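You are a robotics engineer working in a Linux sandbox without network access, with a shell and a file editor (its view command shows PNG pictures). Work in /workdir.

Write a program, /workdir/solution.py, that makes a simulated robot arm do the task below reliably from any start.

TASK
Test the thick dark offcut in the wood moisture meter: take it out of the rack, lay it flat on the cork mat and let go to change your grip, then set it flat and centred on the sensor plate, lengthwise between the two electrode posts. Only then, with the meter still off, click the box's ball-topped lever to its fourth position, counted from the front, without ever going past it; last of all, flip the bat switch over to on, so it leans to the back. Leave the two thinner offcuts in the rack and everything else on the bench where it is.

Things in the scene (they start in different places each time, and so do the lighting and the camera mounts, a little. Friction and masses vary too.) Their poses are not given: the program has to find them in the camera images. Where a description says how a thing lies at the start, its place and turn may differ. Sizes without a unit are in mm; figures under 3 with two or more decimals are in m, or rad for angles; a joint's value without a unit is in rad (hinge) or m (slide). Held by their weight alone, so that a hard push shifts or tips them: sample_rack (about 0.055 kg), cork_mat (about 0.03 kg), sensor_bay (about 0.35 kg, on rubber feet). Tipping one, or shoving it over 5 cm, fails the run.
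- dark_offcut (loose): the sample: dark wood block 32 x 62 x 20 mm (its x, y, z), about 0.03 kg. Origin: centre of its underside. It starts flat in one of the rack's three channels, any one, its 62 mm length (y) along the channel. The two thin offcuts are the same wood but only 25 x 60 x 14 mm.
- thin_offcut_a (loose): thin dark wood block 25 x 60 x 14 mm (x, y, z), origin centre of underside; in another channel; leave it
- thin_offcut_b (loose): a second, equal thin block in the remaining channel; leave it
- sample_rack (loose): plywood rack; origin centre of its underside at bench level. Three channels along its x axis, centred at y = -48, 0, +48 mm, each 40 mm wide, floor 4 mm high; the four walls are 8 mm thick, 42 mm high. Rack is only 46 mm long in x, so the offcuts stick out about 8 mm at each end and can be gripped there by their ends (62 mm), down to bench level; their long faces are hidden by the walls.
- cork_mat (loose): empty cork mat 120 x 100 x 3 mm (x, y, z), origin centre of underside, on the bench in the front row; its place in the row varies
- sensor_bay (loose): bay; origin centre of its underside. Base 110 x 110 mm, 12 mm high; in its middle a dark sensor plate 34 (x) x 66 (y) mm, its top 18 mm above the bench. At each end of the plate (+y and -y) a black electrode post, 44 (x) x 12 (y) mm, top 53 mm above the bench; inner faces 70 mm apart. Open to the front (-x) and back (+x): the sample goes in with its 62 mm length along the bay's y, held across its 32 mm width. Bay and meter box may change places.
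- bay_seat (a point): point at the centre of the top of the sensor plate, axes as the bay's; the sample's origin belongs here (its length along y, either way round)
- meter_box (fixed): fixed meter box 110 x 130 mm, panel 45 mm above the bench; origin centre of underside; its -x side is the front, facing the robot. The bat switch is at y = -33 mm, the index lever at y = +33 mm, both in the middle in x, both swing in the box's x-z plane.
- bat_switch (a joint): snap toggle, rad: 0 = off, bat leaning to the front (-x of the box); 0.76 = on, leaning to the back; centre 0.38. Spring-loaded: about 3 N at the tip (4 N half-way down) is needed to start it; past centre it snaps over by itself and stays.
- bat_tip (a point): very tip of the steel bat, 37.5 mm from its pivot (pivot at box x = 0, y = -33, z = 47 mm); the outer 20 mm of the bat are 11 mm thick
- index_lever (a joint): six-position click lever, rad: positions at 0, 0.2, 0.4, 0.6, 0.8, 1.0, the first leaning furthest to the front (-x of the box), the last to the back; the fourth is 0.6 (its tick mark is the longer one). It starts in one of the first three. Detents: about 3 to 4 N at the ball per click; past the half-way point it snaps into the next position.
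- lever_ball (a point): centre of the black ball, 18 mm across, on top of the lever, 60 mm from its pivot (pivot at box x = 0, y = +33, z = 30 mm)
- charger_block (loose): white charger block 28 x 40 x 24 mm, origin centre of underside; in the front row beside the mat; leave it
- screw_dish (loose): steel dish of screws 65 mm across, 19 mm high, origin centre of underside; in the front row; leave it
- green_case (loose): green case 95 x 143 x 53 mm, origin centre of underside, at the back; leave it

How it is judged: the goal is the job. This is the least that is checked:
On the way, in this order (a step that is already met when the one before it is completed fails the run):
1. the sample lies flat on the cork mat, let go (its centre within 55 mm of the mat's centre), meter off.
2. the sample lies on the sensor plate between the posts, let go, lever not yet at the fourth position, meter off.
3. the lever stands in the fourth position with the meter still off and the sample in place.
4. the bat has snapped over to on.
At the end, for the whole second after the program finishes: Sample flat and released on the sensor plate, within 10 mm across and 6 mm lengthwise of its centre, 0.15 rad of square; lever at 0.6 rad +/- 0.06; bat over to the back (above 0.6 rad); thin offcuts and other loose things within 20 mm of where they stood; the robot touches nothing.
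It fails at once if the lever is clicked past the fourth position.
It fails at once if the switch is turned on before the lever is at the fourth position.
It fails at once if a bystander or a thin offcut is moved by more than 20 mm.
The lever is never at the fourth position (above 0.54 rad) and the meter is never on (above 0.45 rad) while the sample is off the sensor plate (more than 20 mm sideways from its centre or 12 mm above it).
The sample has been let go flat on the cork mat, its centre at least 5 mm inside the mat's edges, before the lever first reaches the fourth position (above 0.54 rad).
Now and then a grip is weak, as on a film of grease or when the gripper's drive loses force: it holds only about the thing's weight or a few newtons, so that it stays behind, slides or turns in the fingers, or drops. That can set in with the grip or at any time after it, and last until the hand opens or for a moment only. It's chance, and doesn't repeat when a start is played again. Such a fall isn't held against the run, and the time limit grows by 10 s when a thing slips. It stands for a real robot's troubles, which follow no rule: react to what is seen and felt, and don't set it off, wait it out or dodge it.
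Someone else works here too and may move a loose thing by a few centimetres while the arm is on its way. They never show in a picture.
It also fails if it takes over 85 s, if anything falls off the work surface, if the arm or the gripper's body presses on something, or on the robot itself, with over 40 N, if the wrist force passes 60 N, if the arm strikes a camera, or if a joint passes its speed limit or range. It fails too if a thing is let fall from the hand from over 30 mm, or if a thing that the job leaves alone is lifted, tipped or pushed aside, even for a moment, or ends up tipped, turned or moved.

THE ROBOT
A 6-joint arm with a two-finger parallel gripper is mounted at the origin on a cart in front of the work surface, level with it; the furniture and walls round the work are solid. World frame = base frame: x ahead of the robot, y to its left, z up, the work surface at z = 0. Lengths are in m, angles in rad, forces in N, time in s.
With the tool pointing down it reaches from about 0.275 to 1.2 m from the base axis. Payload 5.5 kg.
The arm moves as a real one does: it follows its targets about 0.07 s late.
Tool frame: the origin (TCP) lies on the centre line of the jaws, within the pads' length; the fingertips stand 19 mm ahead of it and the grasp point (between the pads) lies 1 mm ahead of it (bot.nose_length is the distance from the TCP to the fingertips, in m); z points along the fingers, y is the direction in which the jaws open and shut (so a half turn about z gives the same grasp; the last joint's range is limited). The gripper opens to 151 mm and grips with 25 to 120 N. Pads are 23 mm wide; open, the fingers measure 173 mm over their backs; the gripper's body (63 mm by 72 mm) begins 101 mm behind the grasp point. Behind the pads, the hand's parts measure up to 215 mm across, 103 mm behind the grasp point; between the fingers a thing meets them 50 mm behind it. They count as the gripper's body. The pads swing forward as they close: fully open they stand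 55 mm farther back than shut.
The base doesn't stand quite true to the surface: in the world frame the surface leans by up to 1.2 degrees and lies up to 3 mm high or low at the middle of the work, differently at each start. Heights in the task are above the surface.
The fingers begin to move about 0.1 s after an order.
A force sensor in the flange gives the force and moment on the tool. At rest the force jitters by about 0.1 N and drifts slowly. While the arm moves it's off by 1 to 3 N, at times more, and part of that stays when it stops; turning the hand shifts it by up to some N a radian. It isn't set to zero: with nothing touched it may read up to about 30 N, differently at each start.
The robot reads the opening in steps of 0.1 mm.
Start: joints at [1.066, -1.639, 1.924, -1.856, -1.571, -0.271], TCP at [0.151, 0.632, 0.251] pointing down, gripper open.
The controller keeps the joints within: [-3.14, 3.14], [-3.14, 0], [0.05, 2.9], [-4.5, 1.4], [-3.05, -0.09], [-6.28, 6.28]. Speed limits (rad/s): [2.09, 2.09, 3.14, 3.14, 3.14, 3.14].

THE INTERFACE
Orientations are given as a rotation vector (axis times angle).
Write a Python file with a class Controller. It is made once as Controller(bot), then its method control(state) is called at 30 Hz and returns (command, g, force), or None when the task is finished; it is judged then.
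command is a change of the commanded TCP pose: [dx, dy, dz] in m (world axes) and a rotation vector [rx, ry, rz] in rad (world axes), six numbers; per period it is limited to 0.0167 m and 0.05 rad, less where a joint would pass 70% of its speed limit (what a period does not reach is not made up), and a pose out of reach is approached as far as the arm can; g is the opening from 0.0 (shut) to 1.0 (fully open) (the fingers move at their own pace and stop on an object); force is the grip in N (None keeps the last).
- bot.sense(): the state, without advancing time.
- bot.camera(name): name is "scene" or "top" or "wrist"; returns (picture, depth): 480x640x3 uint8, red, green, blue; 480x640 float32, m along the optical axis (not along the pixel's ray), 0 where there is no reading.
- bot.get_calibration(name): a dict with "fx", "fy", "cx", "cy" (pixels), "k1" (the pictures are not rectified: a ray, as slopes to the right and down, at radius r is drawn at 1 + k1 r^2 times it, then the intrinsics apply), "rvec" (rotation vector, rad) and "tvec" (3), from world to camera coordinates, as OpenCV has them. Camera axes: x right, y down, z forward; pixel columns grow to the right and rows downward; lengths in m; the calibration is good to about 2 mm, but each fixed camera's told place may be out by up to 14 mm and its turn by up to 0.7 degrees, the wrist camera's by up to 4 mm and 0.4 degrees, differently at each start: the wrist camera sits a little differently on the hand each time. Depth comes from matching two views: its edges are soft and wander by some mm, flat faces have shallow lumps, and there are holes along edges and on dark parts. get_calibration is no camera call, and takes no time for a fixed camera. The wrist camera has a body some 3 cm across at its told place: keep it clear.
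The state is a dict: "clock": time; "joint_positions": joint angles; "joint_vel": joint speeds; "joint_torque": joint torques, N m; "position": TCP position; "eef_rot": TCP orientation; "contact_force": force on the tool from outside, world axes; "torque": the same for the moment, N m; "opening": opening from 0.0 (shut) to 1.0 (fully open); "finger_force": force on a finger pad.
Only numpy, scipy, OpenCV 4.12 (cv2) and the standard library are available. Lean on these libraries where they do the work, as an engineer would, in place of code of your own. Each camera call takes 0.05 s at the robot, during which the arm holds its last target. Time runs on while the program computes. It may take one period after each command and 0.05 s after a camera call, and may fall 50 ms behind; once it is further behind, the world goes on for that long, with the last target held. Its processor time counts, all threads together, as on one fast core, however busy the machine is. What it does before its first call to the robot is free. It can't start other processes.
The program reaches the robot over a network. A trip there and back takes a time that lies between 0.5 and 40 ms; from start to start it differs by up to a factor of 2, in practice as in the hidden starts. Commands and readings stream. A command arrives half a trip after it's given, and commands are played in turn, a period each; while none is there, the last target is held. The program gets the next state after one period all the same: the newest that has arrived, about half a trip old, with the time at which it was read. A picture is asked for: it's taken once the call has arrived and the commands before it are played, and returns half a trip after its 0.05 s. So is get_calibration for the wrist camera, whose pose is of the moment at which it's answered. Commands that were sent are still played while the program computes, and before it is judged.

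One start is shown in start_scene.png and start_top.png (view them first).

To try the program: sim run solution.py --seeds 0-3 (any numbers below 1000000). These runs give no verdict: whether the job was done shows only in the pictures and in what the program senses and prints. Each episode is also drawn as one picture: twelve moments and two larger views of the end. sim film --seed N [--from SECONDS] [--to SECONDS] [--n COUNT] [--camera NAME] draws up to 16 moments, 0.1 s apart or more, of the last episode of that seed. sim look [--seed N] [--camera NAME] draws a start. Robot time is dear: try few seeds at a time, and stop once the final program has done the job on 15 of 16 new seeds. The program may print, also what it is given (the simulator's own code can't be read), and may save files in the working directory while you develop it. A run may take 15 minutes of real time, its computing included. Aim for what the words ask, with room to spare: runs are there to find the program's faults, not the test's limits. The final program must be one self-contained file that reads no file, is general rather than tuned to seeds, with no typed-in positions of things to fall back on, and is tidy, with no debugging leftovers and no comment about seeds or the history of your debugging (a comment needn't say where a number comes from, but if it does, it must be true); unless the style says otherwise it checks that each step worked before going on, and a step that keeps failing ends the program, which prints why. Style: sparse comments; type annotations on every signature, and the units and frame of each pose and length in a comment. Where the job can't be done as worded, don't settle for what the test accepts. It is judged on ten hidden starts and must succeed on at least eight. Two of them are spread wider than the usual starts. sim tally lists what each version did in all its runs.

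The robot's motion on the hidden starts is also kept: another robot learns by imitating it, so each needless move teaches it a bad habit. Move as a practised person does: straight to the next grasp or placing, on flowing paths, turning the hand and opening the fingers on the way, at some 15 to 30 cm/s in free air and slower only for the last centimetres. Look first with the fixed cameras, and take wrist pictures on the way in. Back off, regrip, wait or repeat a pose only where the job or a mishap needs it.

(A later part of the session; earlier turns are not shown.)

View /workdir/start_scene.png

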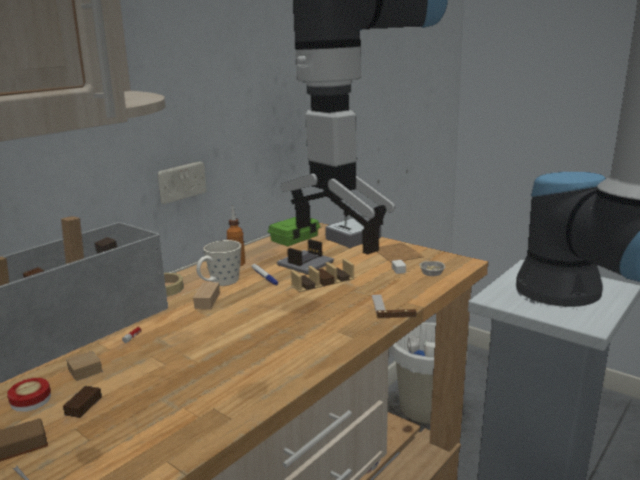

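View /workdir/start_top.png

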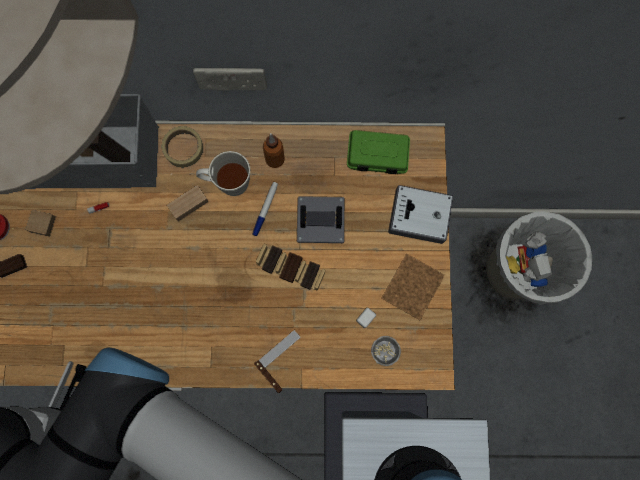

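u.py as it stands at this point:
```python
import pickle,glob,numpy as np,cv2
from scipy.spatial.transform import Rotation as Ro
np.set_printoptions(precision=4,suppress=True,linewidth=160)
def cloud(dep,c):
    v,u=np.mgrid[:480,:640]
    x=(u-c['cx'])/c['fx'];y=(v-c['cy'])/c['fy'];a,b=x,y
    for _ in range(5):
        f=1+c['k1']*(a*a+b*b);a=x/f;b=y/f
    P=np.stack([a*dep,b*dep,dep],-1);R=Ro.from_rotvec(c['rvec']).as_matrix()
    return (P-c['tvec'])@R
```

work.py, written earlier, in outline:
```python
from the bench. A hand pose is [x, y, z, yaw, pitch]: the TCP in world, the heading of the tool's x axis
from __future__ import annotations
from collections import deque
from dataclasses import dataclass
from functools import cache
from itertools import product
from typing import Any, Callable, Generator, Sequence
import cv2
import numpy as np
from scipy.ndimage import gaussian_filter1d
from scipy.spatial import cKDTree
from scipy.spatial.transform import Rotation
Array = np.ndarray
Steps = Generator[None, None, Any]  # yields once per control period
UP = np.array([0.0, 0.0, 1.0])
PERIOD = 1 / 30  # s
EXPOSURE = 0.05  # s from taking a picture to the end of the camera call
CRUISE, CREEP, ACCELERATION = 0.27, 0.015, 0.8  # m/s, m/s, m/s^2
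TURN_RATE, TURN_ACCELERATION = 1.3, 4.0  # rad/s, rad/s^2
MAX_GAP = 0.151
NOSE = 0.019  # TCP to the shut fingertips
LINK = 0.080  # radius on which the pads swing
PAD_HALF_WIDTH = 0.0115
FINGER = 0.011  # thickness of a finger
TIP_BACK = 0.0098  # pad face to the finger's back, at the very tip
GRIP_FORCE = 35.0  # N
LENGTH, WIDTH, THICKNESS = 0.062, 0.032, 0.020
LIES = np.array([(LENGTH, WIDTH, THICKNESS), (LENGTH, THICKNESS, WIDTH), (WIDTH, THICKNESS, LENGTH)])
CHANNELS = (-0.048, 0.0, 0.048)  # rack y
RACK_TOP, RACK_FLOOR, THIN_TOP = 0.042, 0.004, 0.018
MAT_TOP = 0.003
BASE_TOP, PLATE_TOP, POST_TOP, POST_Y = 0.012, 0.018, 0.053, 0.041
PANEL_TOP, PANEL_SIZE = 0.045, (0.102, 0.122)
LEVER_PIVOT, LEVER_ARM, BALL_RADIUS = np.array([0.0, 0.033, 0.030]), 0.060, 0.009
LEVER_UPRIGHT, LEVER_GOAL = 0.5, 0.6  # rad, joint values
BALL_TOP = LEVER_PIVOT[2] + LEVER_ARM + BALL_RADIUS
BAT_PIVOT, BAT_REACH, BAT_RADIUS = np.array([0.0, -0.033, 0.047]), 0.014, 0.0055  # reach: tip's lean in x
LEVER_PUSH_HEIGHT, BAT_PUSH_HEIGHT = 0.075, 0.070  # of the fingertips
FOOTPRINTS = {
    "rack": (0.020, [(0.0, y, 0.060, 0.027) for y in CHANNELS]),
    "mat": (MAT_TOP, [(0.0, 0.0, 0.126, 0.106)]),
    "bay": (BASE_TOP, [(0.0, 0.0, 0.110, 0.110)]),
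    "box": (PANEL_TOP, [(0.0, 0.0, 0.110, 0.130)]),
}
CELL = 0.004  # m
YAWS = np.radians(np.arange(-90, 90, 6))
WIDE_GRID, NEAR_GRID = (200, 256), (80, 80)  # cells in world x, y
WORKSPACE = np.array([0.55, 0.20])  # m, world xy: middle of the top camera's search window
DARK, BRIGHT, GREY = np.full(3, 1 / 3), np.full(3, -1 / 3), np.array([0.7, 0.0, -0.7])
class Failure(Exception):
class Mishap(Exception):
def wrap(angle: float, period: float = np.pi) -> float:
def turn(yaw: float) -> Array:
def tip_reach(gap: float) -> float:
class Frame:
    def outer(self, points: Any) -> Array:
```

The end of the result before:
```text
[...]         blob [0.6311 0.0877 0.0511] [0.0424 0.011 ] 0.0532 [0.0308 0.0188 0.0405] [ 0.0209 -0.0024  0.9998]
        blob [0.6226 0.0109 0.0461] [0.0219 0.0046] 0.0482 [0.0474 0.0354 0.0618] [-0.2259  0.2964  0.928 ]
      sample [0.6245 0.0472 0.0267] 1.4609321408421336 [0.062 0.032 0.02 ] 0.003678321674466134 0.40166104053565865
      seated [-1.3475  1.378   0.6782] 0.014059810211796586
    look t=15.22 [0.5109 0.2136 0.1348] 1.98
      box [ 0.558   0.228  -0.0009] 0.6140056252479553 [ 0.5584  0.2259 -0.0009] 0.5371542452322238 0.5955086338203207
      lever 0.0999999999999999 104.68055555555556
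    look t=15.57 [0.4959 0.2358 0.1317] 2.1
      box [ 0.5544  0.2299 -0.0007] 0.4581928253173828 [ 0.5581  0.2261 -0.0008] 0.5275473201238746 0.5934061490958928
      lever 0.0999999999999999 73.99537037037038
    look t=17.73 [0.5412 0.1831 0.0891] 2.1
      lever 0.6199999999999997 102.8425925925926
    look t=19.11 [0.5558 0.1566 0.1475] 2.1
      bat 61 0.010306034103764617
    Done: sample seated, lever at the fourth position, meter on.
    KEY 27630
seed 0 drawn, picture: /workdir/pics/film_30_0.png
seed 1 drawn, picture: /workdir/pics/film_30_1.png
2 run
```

```bash
cd /workdir; cat > v.py <<'E'
from u import *
import work as S
L=S.Lens(pickle.load(open('data/s0.pkl','rb'))['wrist'][2])
def load(k):
    log,views,fr=pickle.load(open(f'data/r{k}.pkl','rb'));V=[]
    for t,rgb,d,o,ax,hid,j in views:
        v=S.View(rgb,d.repeat(2,0).repeat(2,1),L,S.Frame(o,ax));v.hidden=hid;v.t=t;V.append(v)
    return log,V,{n:S.Frame(*f) for n,f in fr.items()}
def sheet(V,fn='m0.png',n=5):
    I=[cv2.putText(v.rgb[60:400,140:540,::-1].copy(),'%.1f'%v.t,(5,25),0,.8,(255,0,0),2) for v in V]
    I+=[I[0]*0]*(-len(I)%n);cv2.imwrite(fn,np.vstack([np.hstack(I[i:i+n]) for i in range(0,len(I),n)]))
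def trace(log,a,b):
    r=log[(log[:,0]>a)&(log[:,0]<b)]
    for x in r:print('%.2f'%x[0],np.round(x[1:4]*1000,1),np.round(x[4:7]-r[0,4:7],1),round(x[7]*1000,1),round(x[8],1),np.round(x[9:12]*1000,1))
E
python3 -c "
from v import *
log,V,F=load(97767);trace(log,5.6,6.4);print();trace(log,15.9,18.3)
log,V2,F=load(27630);sheet(V[:6]+V[11:17]+V2[:5]+V2[11:19])"
```

View /workdir/m0.png

```text
5.61 [430.5  51.2  50.8] [0. 0. 0.] 60.9 37.6 [430.3  51.2  36.5]
5.64 [430.4  51.2  46.7] [-0.5 -0.5 -0.6] 60.9 37.6 [430.3  51.2  32.5]
5.67 [430.4  51.2  42.7] [ 0.4 -0.6 -0.1] 60.9 37.6 [430.3  51.2  28.5]
5.71 [430.3  51.2  38.6] [ 0.8 -1.2 -0. ] 60.9 37.6 [430.3  51.2  24.5]
5.74 [430.3  51.2  34.6] [ 0.3 -0.5  0.2] 60.9 37.6 [430.3  51.2  21.6]
5.78 [430.3  51.2  30.5] [-0.  -0.9 -0.4] 60.9 37.6 [430.3  51.2  20.1]
5.81 [430.3  51.2  26.6] [ 0.3  0.  -1.6] 60.9 37.6 [430.3  51.2  19.5]
5.84 [430.2  51.2  23.4] [ 0.9 -1.  -2.4] 60.9 37.6 [430.3  51.2  19. ]
5.88 [429.9  51.3  21. ] [ 0.2 -0.9 -2.3] 60.9 37.6 [430.3  51.2  18.5]
5.91 [429.8  51.3  19.7] [-0.1 -0.7 -1.5] 60.9 37.6 [430.3  51.2  18. ]
5.94 [430.   51.3  19.1] [-4.3  0.7 23.7] 60.9 39.9 [430.   51.3  19.1]
5.97 [430.7  51.1  19.1] [-5.   1.  25.4] 60.9 39.9 [430.   51.3  19.1]
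6.01 [431.1  51.   19.2] [-3.6  1.6 21.6] 60.9 39.6 [430.   51.3  19.1]
6.04 [431.   51.   19.4] [ 1.  -0.9  3.6] 60.9 37.9 [430.   51.3  19.1]
6.08 [430.7  51.1  19.4] [-0.1  0.1  0. ] 61.6 21.5 [430.   51.3  19.1]
6.11 [430.3  51.2  19.3] [-0.3  0.  -0.3] 65.9 0.0 [430.   51.3  19.1]
6.14 [430.1  51.3  19.2] [-0.2 -0.1 -0.4] 71.2 0.0 [430.   51.3  19.1]
6.17 [430.   51.3  19.1] [-0.  -0.1 -0.3] 76.5 0.0 [430.   51.3  19.7]
6.21 [430.   51.3  19.1] [ 0.1 -0.3 -0.6] 81.2 0.0 [430.   51.3  21.1]
6.24 [430.   51.3  19.2] [-0.1  0.  -1.2] 81.8 0.0 [430.   51.3  23.6]
6.28 [429.9  51.3  19.5] [ 0.1 -0.1 -1.6] 81.4 0.0 [430.   51.3  27.4]
6.31 [429.8  51.3  20.5] [-0.5 -0.4 -2.4] 76.9 0.0 [430.   51.3  32.3]
6.34 [429.6  51.4  22.4] [-0.  -0.5 -2.7] 71.6 0.0 [430.   51.3  38. ]
6.38 [429.5  51.4  25.5] [ 0.5 -0.3 -3.2] 66.3 0.0 [430.   51.3  44.3]

15.91 [599.5 228.9 100.8] [0. 0. 0.] -0.0 0.0 [602.  229.1  95.6]
15.94 [599.5 228.9  97.8] [-0.2 -0.4 -0.1] -0.0 0.0 [603.3 229.1  95.6]
15.97 [600. 229.  96.] [-0.7 -0.2  0.1] -0.0 0.0 [604.6 229.2  95.6]
16.01 [600.9 229.   95.3] [-0.7 -0.5  1.8] -0.0 0.0 [605.8 229.2  95.6]
16.04 [602.2 229.   95.1] [ 0.3 -1.5  1.9] -0.0 0.0 [607.1 229.3  95.6]
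16.07 [603.6 229.1  95.2] [ 0.3 -0.7  2.3] 0.0 0.0 [608.3 229.3  95.5]
16.11 [605.  229.2  95.4] [-0.2 -0.9  2.3] 0.0 0.0 [609.6 229.4  95.5]
16.14 [606.4 229.2  95.4] [ 0.2 -0.8  2. ] 0.0 0.0 [610.9 229.4  95.5]
16.18 [607.7 229.3  95.5] [-1.1 -0.9  2.7] -0.0 0.4 [612.1 229.5  95.5]
16.21 [608.9 229.4  95.5] [-0.2 -1.2  1.9] -0.0 0.0 [613.4 229.5  95.5]
16.24 [610.2 229.4  95.5] [-0.  -0.9  2.4] -0.0 0.0 [614.6 229.6  95.5]
16.27 [611.5 229.5  95.5] [ 0.1 -0.8  2.1] -0.0 0.0 [615.9 229.6  95.5]
16.31 [612.7 229.5  95.5] [-4.1 -1.6  5.4] -0.0 1.9 [617.2 229.7  95.5]
16.34 [613.8 229.6  95.5] [-6.2 -1.5  7.9] -0.0 3.0 [618.4 229.7  95.5]
16.38 [614.9 229.6  95.4] [-6.6 -1.8  7.4] -0.0 3.0 [619.7 229.8  95.5]
16.41 [616.3 229.7  95.4] [-2.2 -0.8  3.6] -0.0 1.0 [621.  229.8  95.5]
16.44 [617.6 229.7  95.5] [-0.9 -1.2  2.6] -0.0 0.4 [622.2 229.9  95.5]
16.48 [619.  229.8  95.5] [ 0.5 -0.3  1.9] -0.0 0.0 [623.5 229.9  95.4]
16.51 [620.3 229.8  95.5] [ 0.4 -0.3  1.9] -0.0 0.0 [624.7 230.   95.4]
16.54 [621.6 229.9  95.5] [ 0.  -0.5  2. ] -0.0 0.0 [626.  230.   95.4]
16.57 [622.8 229.9  95.5] [-0.1 -0.9  1.9] -0.0 0.0 [627.3 230.1  95.4]
16.61 [624.1 229.9  95.4] [-2.  -0.5  3.3] -0.0 1.0 [628.5 230.1  95.4]
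16.64 [625.2 230.   95.4] [-4.7 -0.8  6. ] -0.0 2.1 [629.8 230.2  95.4]
16.68 [626.4 230.1  95.4] [-3.8 -0.5  5.4] -0.0 1.8 [631.  230.2  95.4]
16.71 [627.7 230.1  95.4] [-2.2 -0.4  3.8] -0.0 1.0 [632.3 230.3  95.4]
16.74 [629.  230.2  95.4] [-1.  -0.3  2.7] -0.0 0.4 [633.5 230.3  95.4]
16.77 [630.3 230.2  95.4] [-0.  -0.9  1.8] -0.0 0.0 [634.4 230.3  95.4]
16.81 [631.6 230.3  95.4] [ 0.  -0.5  1.9] -0.0 0.0 [634.8 230.4  95.4]
16.84 [632.9 230.3  95.4] [ 0.9 -0.6  2.3] -0.0 0.0 [634.8 230.4  95.4]
16.88 [633.9 230.3  95.4] [ 1.1 -0.9  2.4] -0.0 0.0 [634.8 230.4  95.4]
16.91 [634.5 230.3  95.4] [ 1.2 -1.3  2.1] 0.0 0.0 [634.8 230.4  95.4]
16.94 [634.8 230.3  95.4] [ 0.3 -1.3  1.8] 0.0 0.0 [634.8 230.4  95.4]
16.98 [634.9 230.3  95.4] [ 0.1 -1.4  1.8] 0.0 0.0 [634.7 230.4  95.4]
17.01 [634.9 230.4  95.4] [ 0.2 -1.4  1.9] -0.0 0.0 [633.6 230.2  95.4]
17.04 [634.8 230.4  95.4] [-0.1 -1.5  2.2] 0.0 0.0 [631.1 229.5  95.3]
17.07 [634.7 230.3  95.4] [ 1.1 -0.8  2.1] 0.0 0.0 [627.6 227.8  95.2]
17.11 [633.9 230.2  95.4] [ 1.9 -0.3  2.7] 0.0 0.0 [623.9 224.9  95. ]
17.14 [632.1 229.6  95.4] [2.4 1.2 2.3] 0.0 0.0 [620.9 220.7  94.7]
17.18 [629.3 228.3  95.3] [1.3 1.3 2.5] 0.0 0.0 [619.2 215.3  94.2]
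17.21 [626.  226.   95.1] [0.1 1.4 2. ] -0.0 0.0 [618.3 209.3  93.7]
17.24 [622.8 222.5  94.8] [-1.2  1.   2.3] -0.0 0.0 [617.6 203.   93.2]
17.27 [620.4 217.9  94.4] [-0.6  0.9  2.4] -0.0 0.0 [616.8 196.7  92.7]
17.31 [618.9 212.4  94. ] [-2.   0.3  2.1] -0.0 0.0 [616.  190.3  92.2]
17.34 [617.9 206.3  93.5] [-0.1 -0.6  1.5] 0.0 0.0 [615.3 184.   91.6]
17.38 [617.1 200.   93. ] [-0.1 -0.7  1.3] 0.0 0.0 [614.5 178.   91.1]
17.41 [616.4 193.7  92.5] [ 0.3 -0.8  1.4] -0.0 0.0 [613.9 172.7  90.7]
17.44 [615.6 187.3  91.9] [-0.2 -1.6  0.9] 0.0 0.0 [613.4 168.6  90.3]
17.48 [614.9 181.2  91.4] [ 0.7 -0.6  1. ] 0.0 0.0 [613.1 165.8  90.1]
17.51 [614.3 175.6  90.9] [ 0.2 -2.2  1. ] 0.0 0.0 [612.9 164.2  90. ]
17.54 [613.7 171.   90.6] [ 0.2 -1.7  1.3] -0.0 0.0 [612.9 163.6  89.9]
17.66 [612.8 164.1  89.9] [-0.4 -1.2  1.7] 0.0 0.0 [613.4 163.5  89.9]
17.69 [612.8 163.9  89.9] [-0.2 -0.1  1.7] 0.0 0.0 [614.7 163.6  89.9]
17.73 [612.9 163.7  89.9] [-0.9 -0.3  1.7] -0.0 0.0 [616.5 163.6  89.9]
17.76 [613.3 163.5  89.9] [-1.3 -0.4  2. ] -0.0 0.0 [618.3 163.7  89.9]
17.79 [614.2 163.5  89.9] [-1.1 -0.5  2.1] -0.0 0.0 [620.1 163.8  89.9]
17.82 [615.5 163.6  89.9] [-0.3 -0.5  2.2] -0.0 0.0 [621.9 163.9  89.8]
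17.86 [617.3 163.7  89.9] [ 0.  -0.1  1.4] -0.0 0.0 [623.8 163.9  89.8]
17.89 [619.1 163.8  89.9] [0.6 0.1 1.8] 0.0 0.0 [625.6 164.   89.8]
17.93 [621.  163.8  89.9] [ 0.1 -0.5  2.4] 0.0 0.0 [627.4 164.1  89.8]
17.96 [622.8 163.9  89.9] [-0.3 -0.5  2.6] 0.0 0.0 [629.3 164.1  89.8]
17.99 [624.7 164.   89.8] [-0.1 -0.2  2.4] -0.0 0.1 [631.1 164.2  89.8]
18.02 [626.2 164.   89.7] [-12.   -1.5  11.5] 0.0 6.1 [626.2 164.   89.8]
18.06 [627.8 164.1  89.6] [-5.6 -0.7  6.6] -0.0 2.6 [626.3 163.8  90.3]
18.09 [629.1 164.1  89.7] [ 2.5 -0.5  4.9] -0.0 1.5 [627.2 163.2  91.8]
18.12 [628.2 163.9  89.9] [-1.6 -0.2  0.9] -0.0 0.7 [627.8 162.1  94.3]
18.16 [626.8 163.8  90. ] [-3.9 -0.  -1.4] -0.0 1.0 [627.  160.5  98. ]
18.19 [626.3 163.4  90.8] [-3.8 -0.2 -2.2] -0.0 1.1 [625.6 158.4 102.6]
18.23 [626.4 162.6  92.6] [-1.5 -0.3 -2.2] -0.0 1.0 [624.1 156.  108. ]
18.26 [626.1 161.3  95.6] [-0.9  0.3 -1.7] -0.0 1.0 [622.6 153.5 113.6]
18.29 [625.3 159.4  99.7] [ 1.4 -0.3  0.3] -0.0 0.0 [621.  151.  119.2]
```

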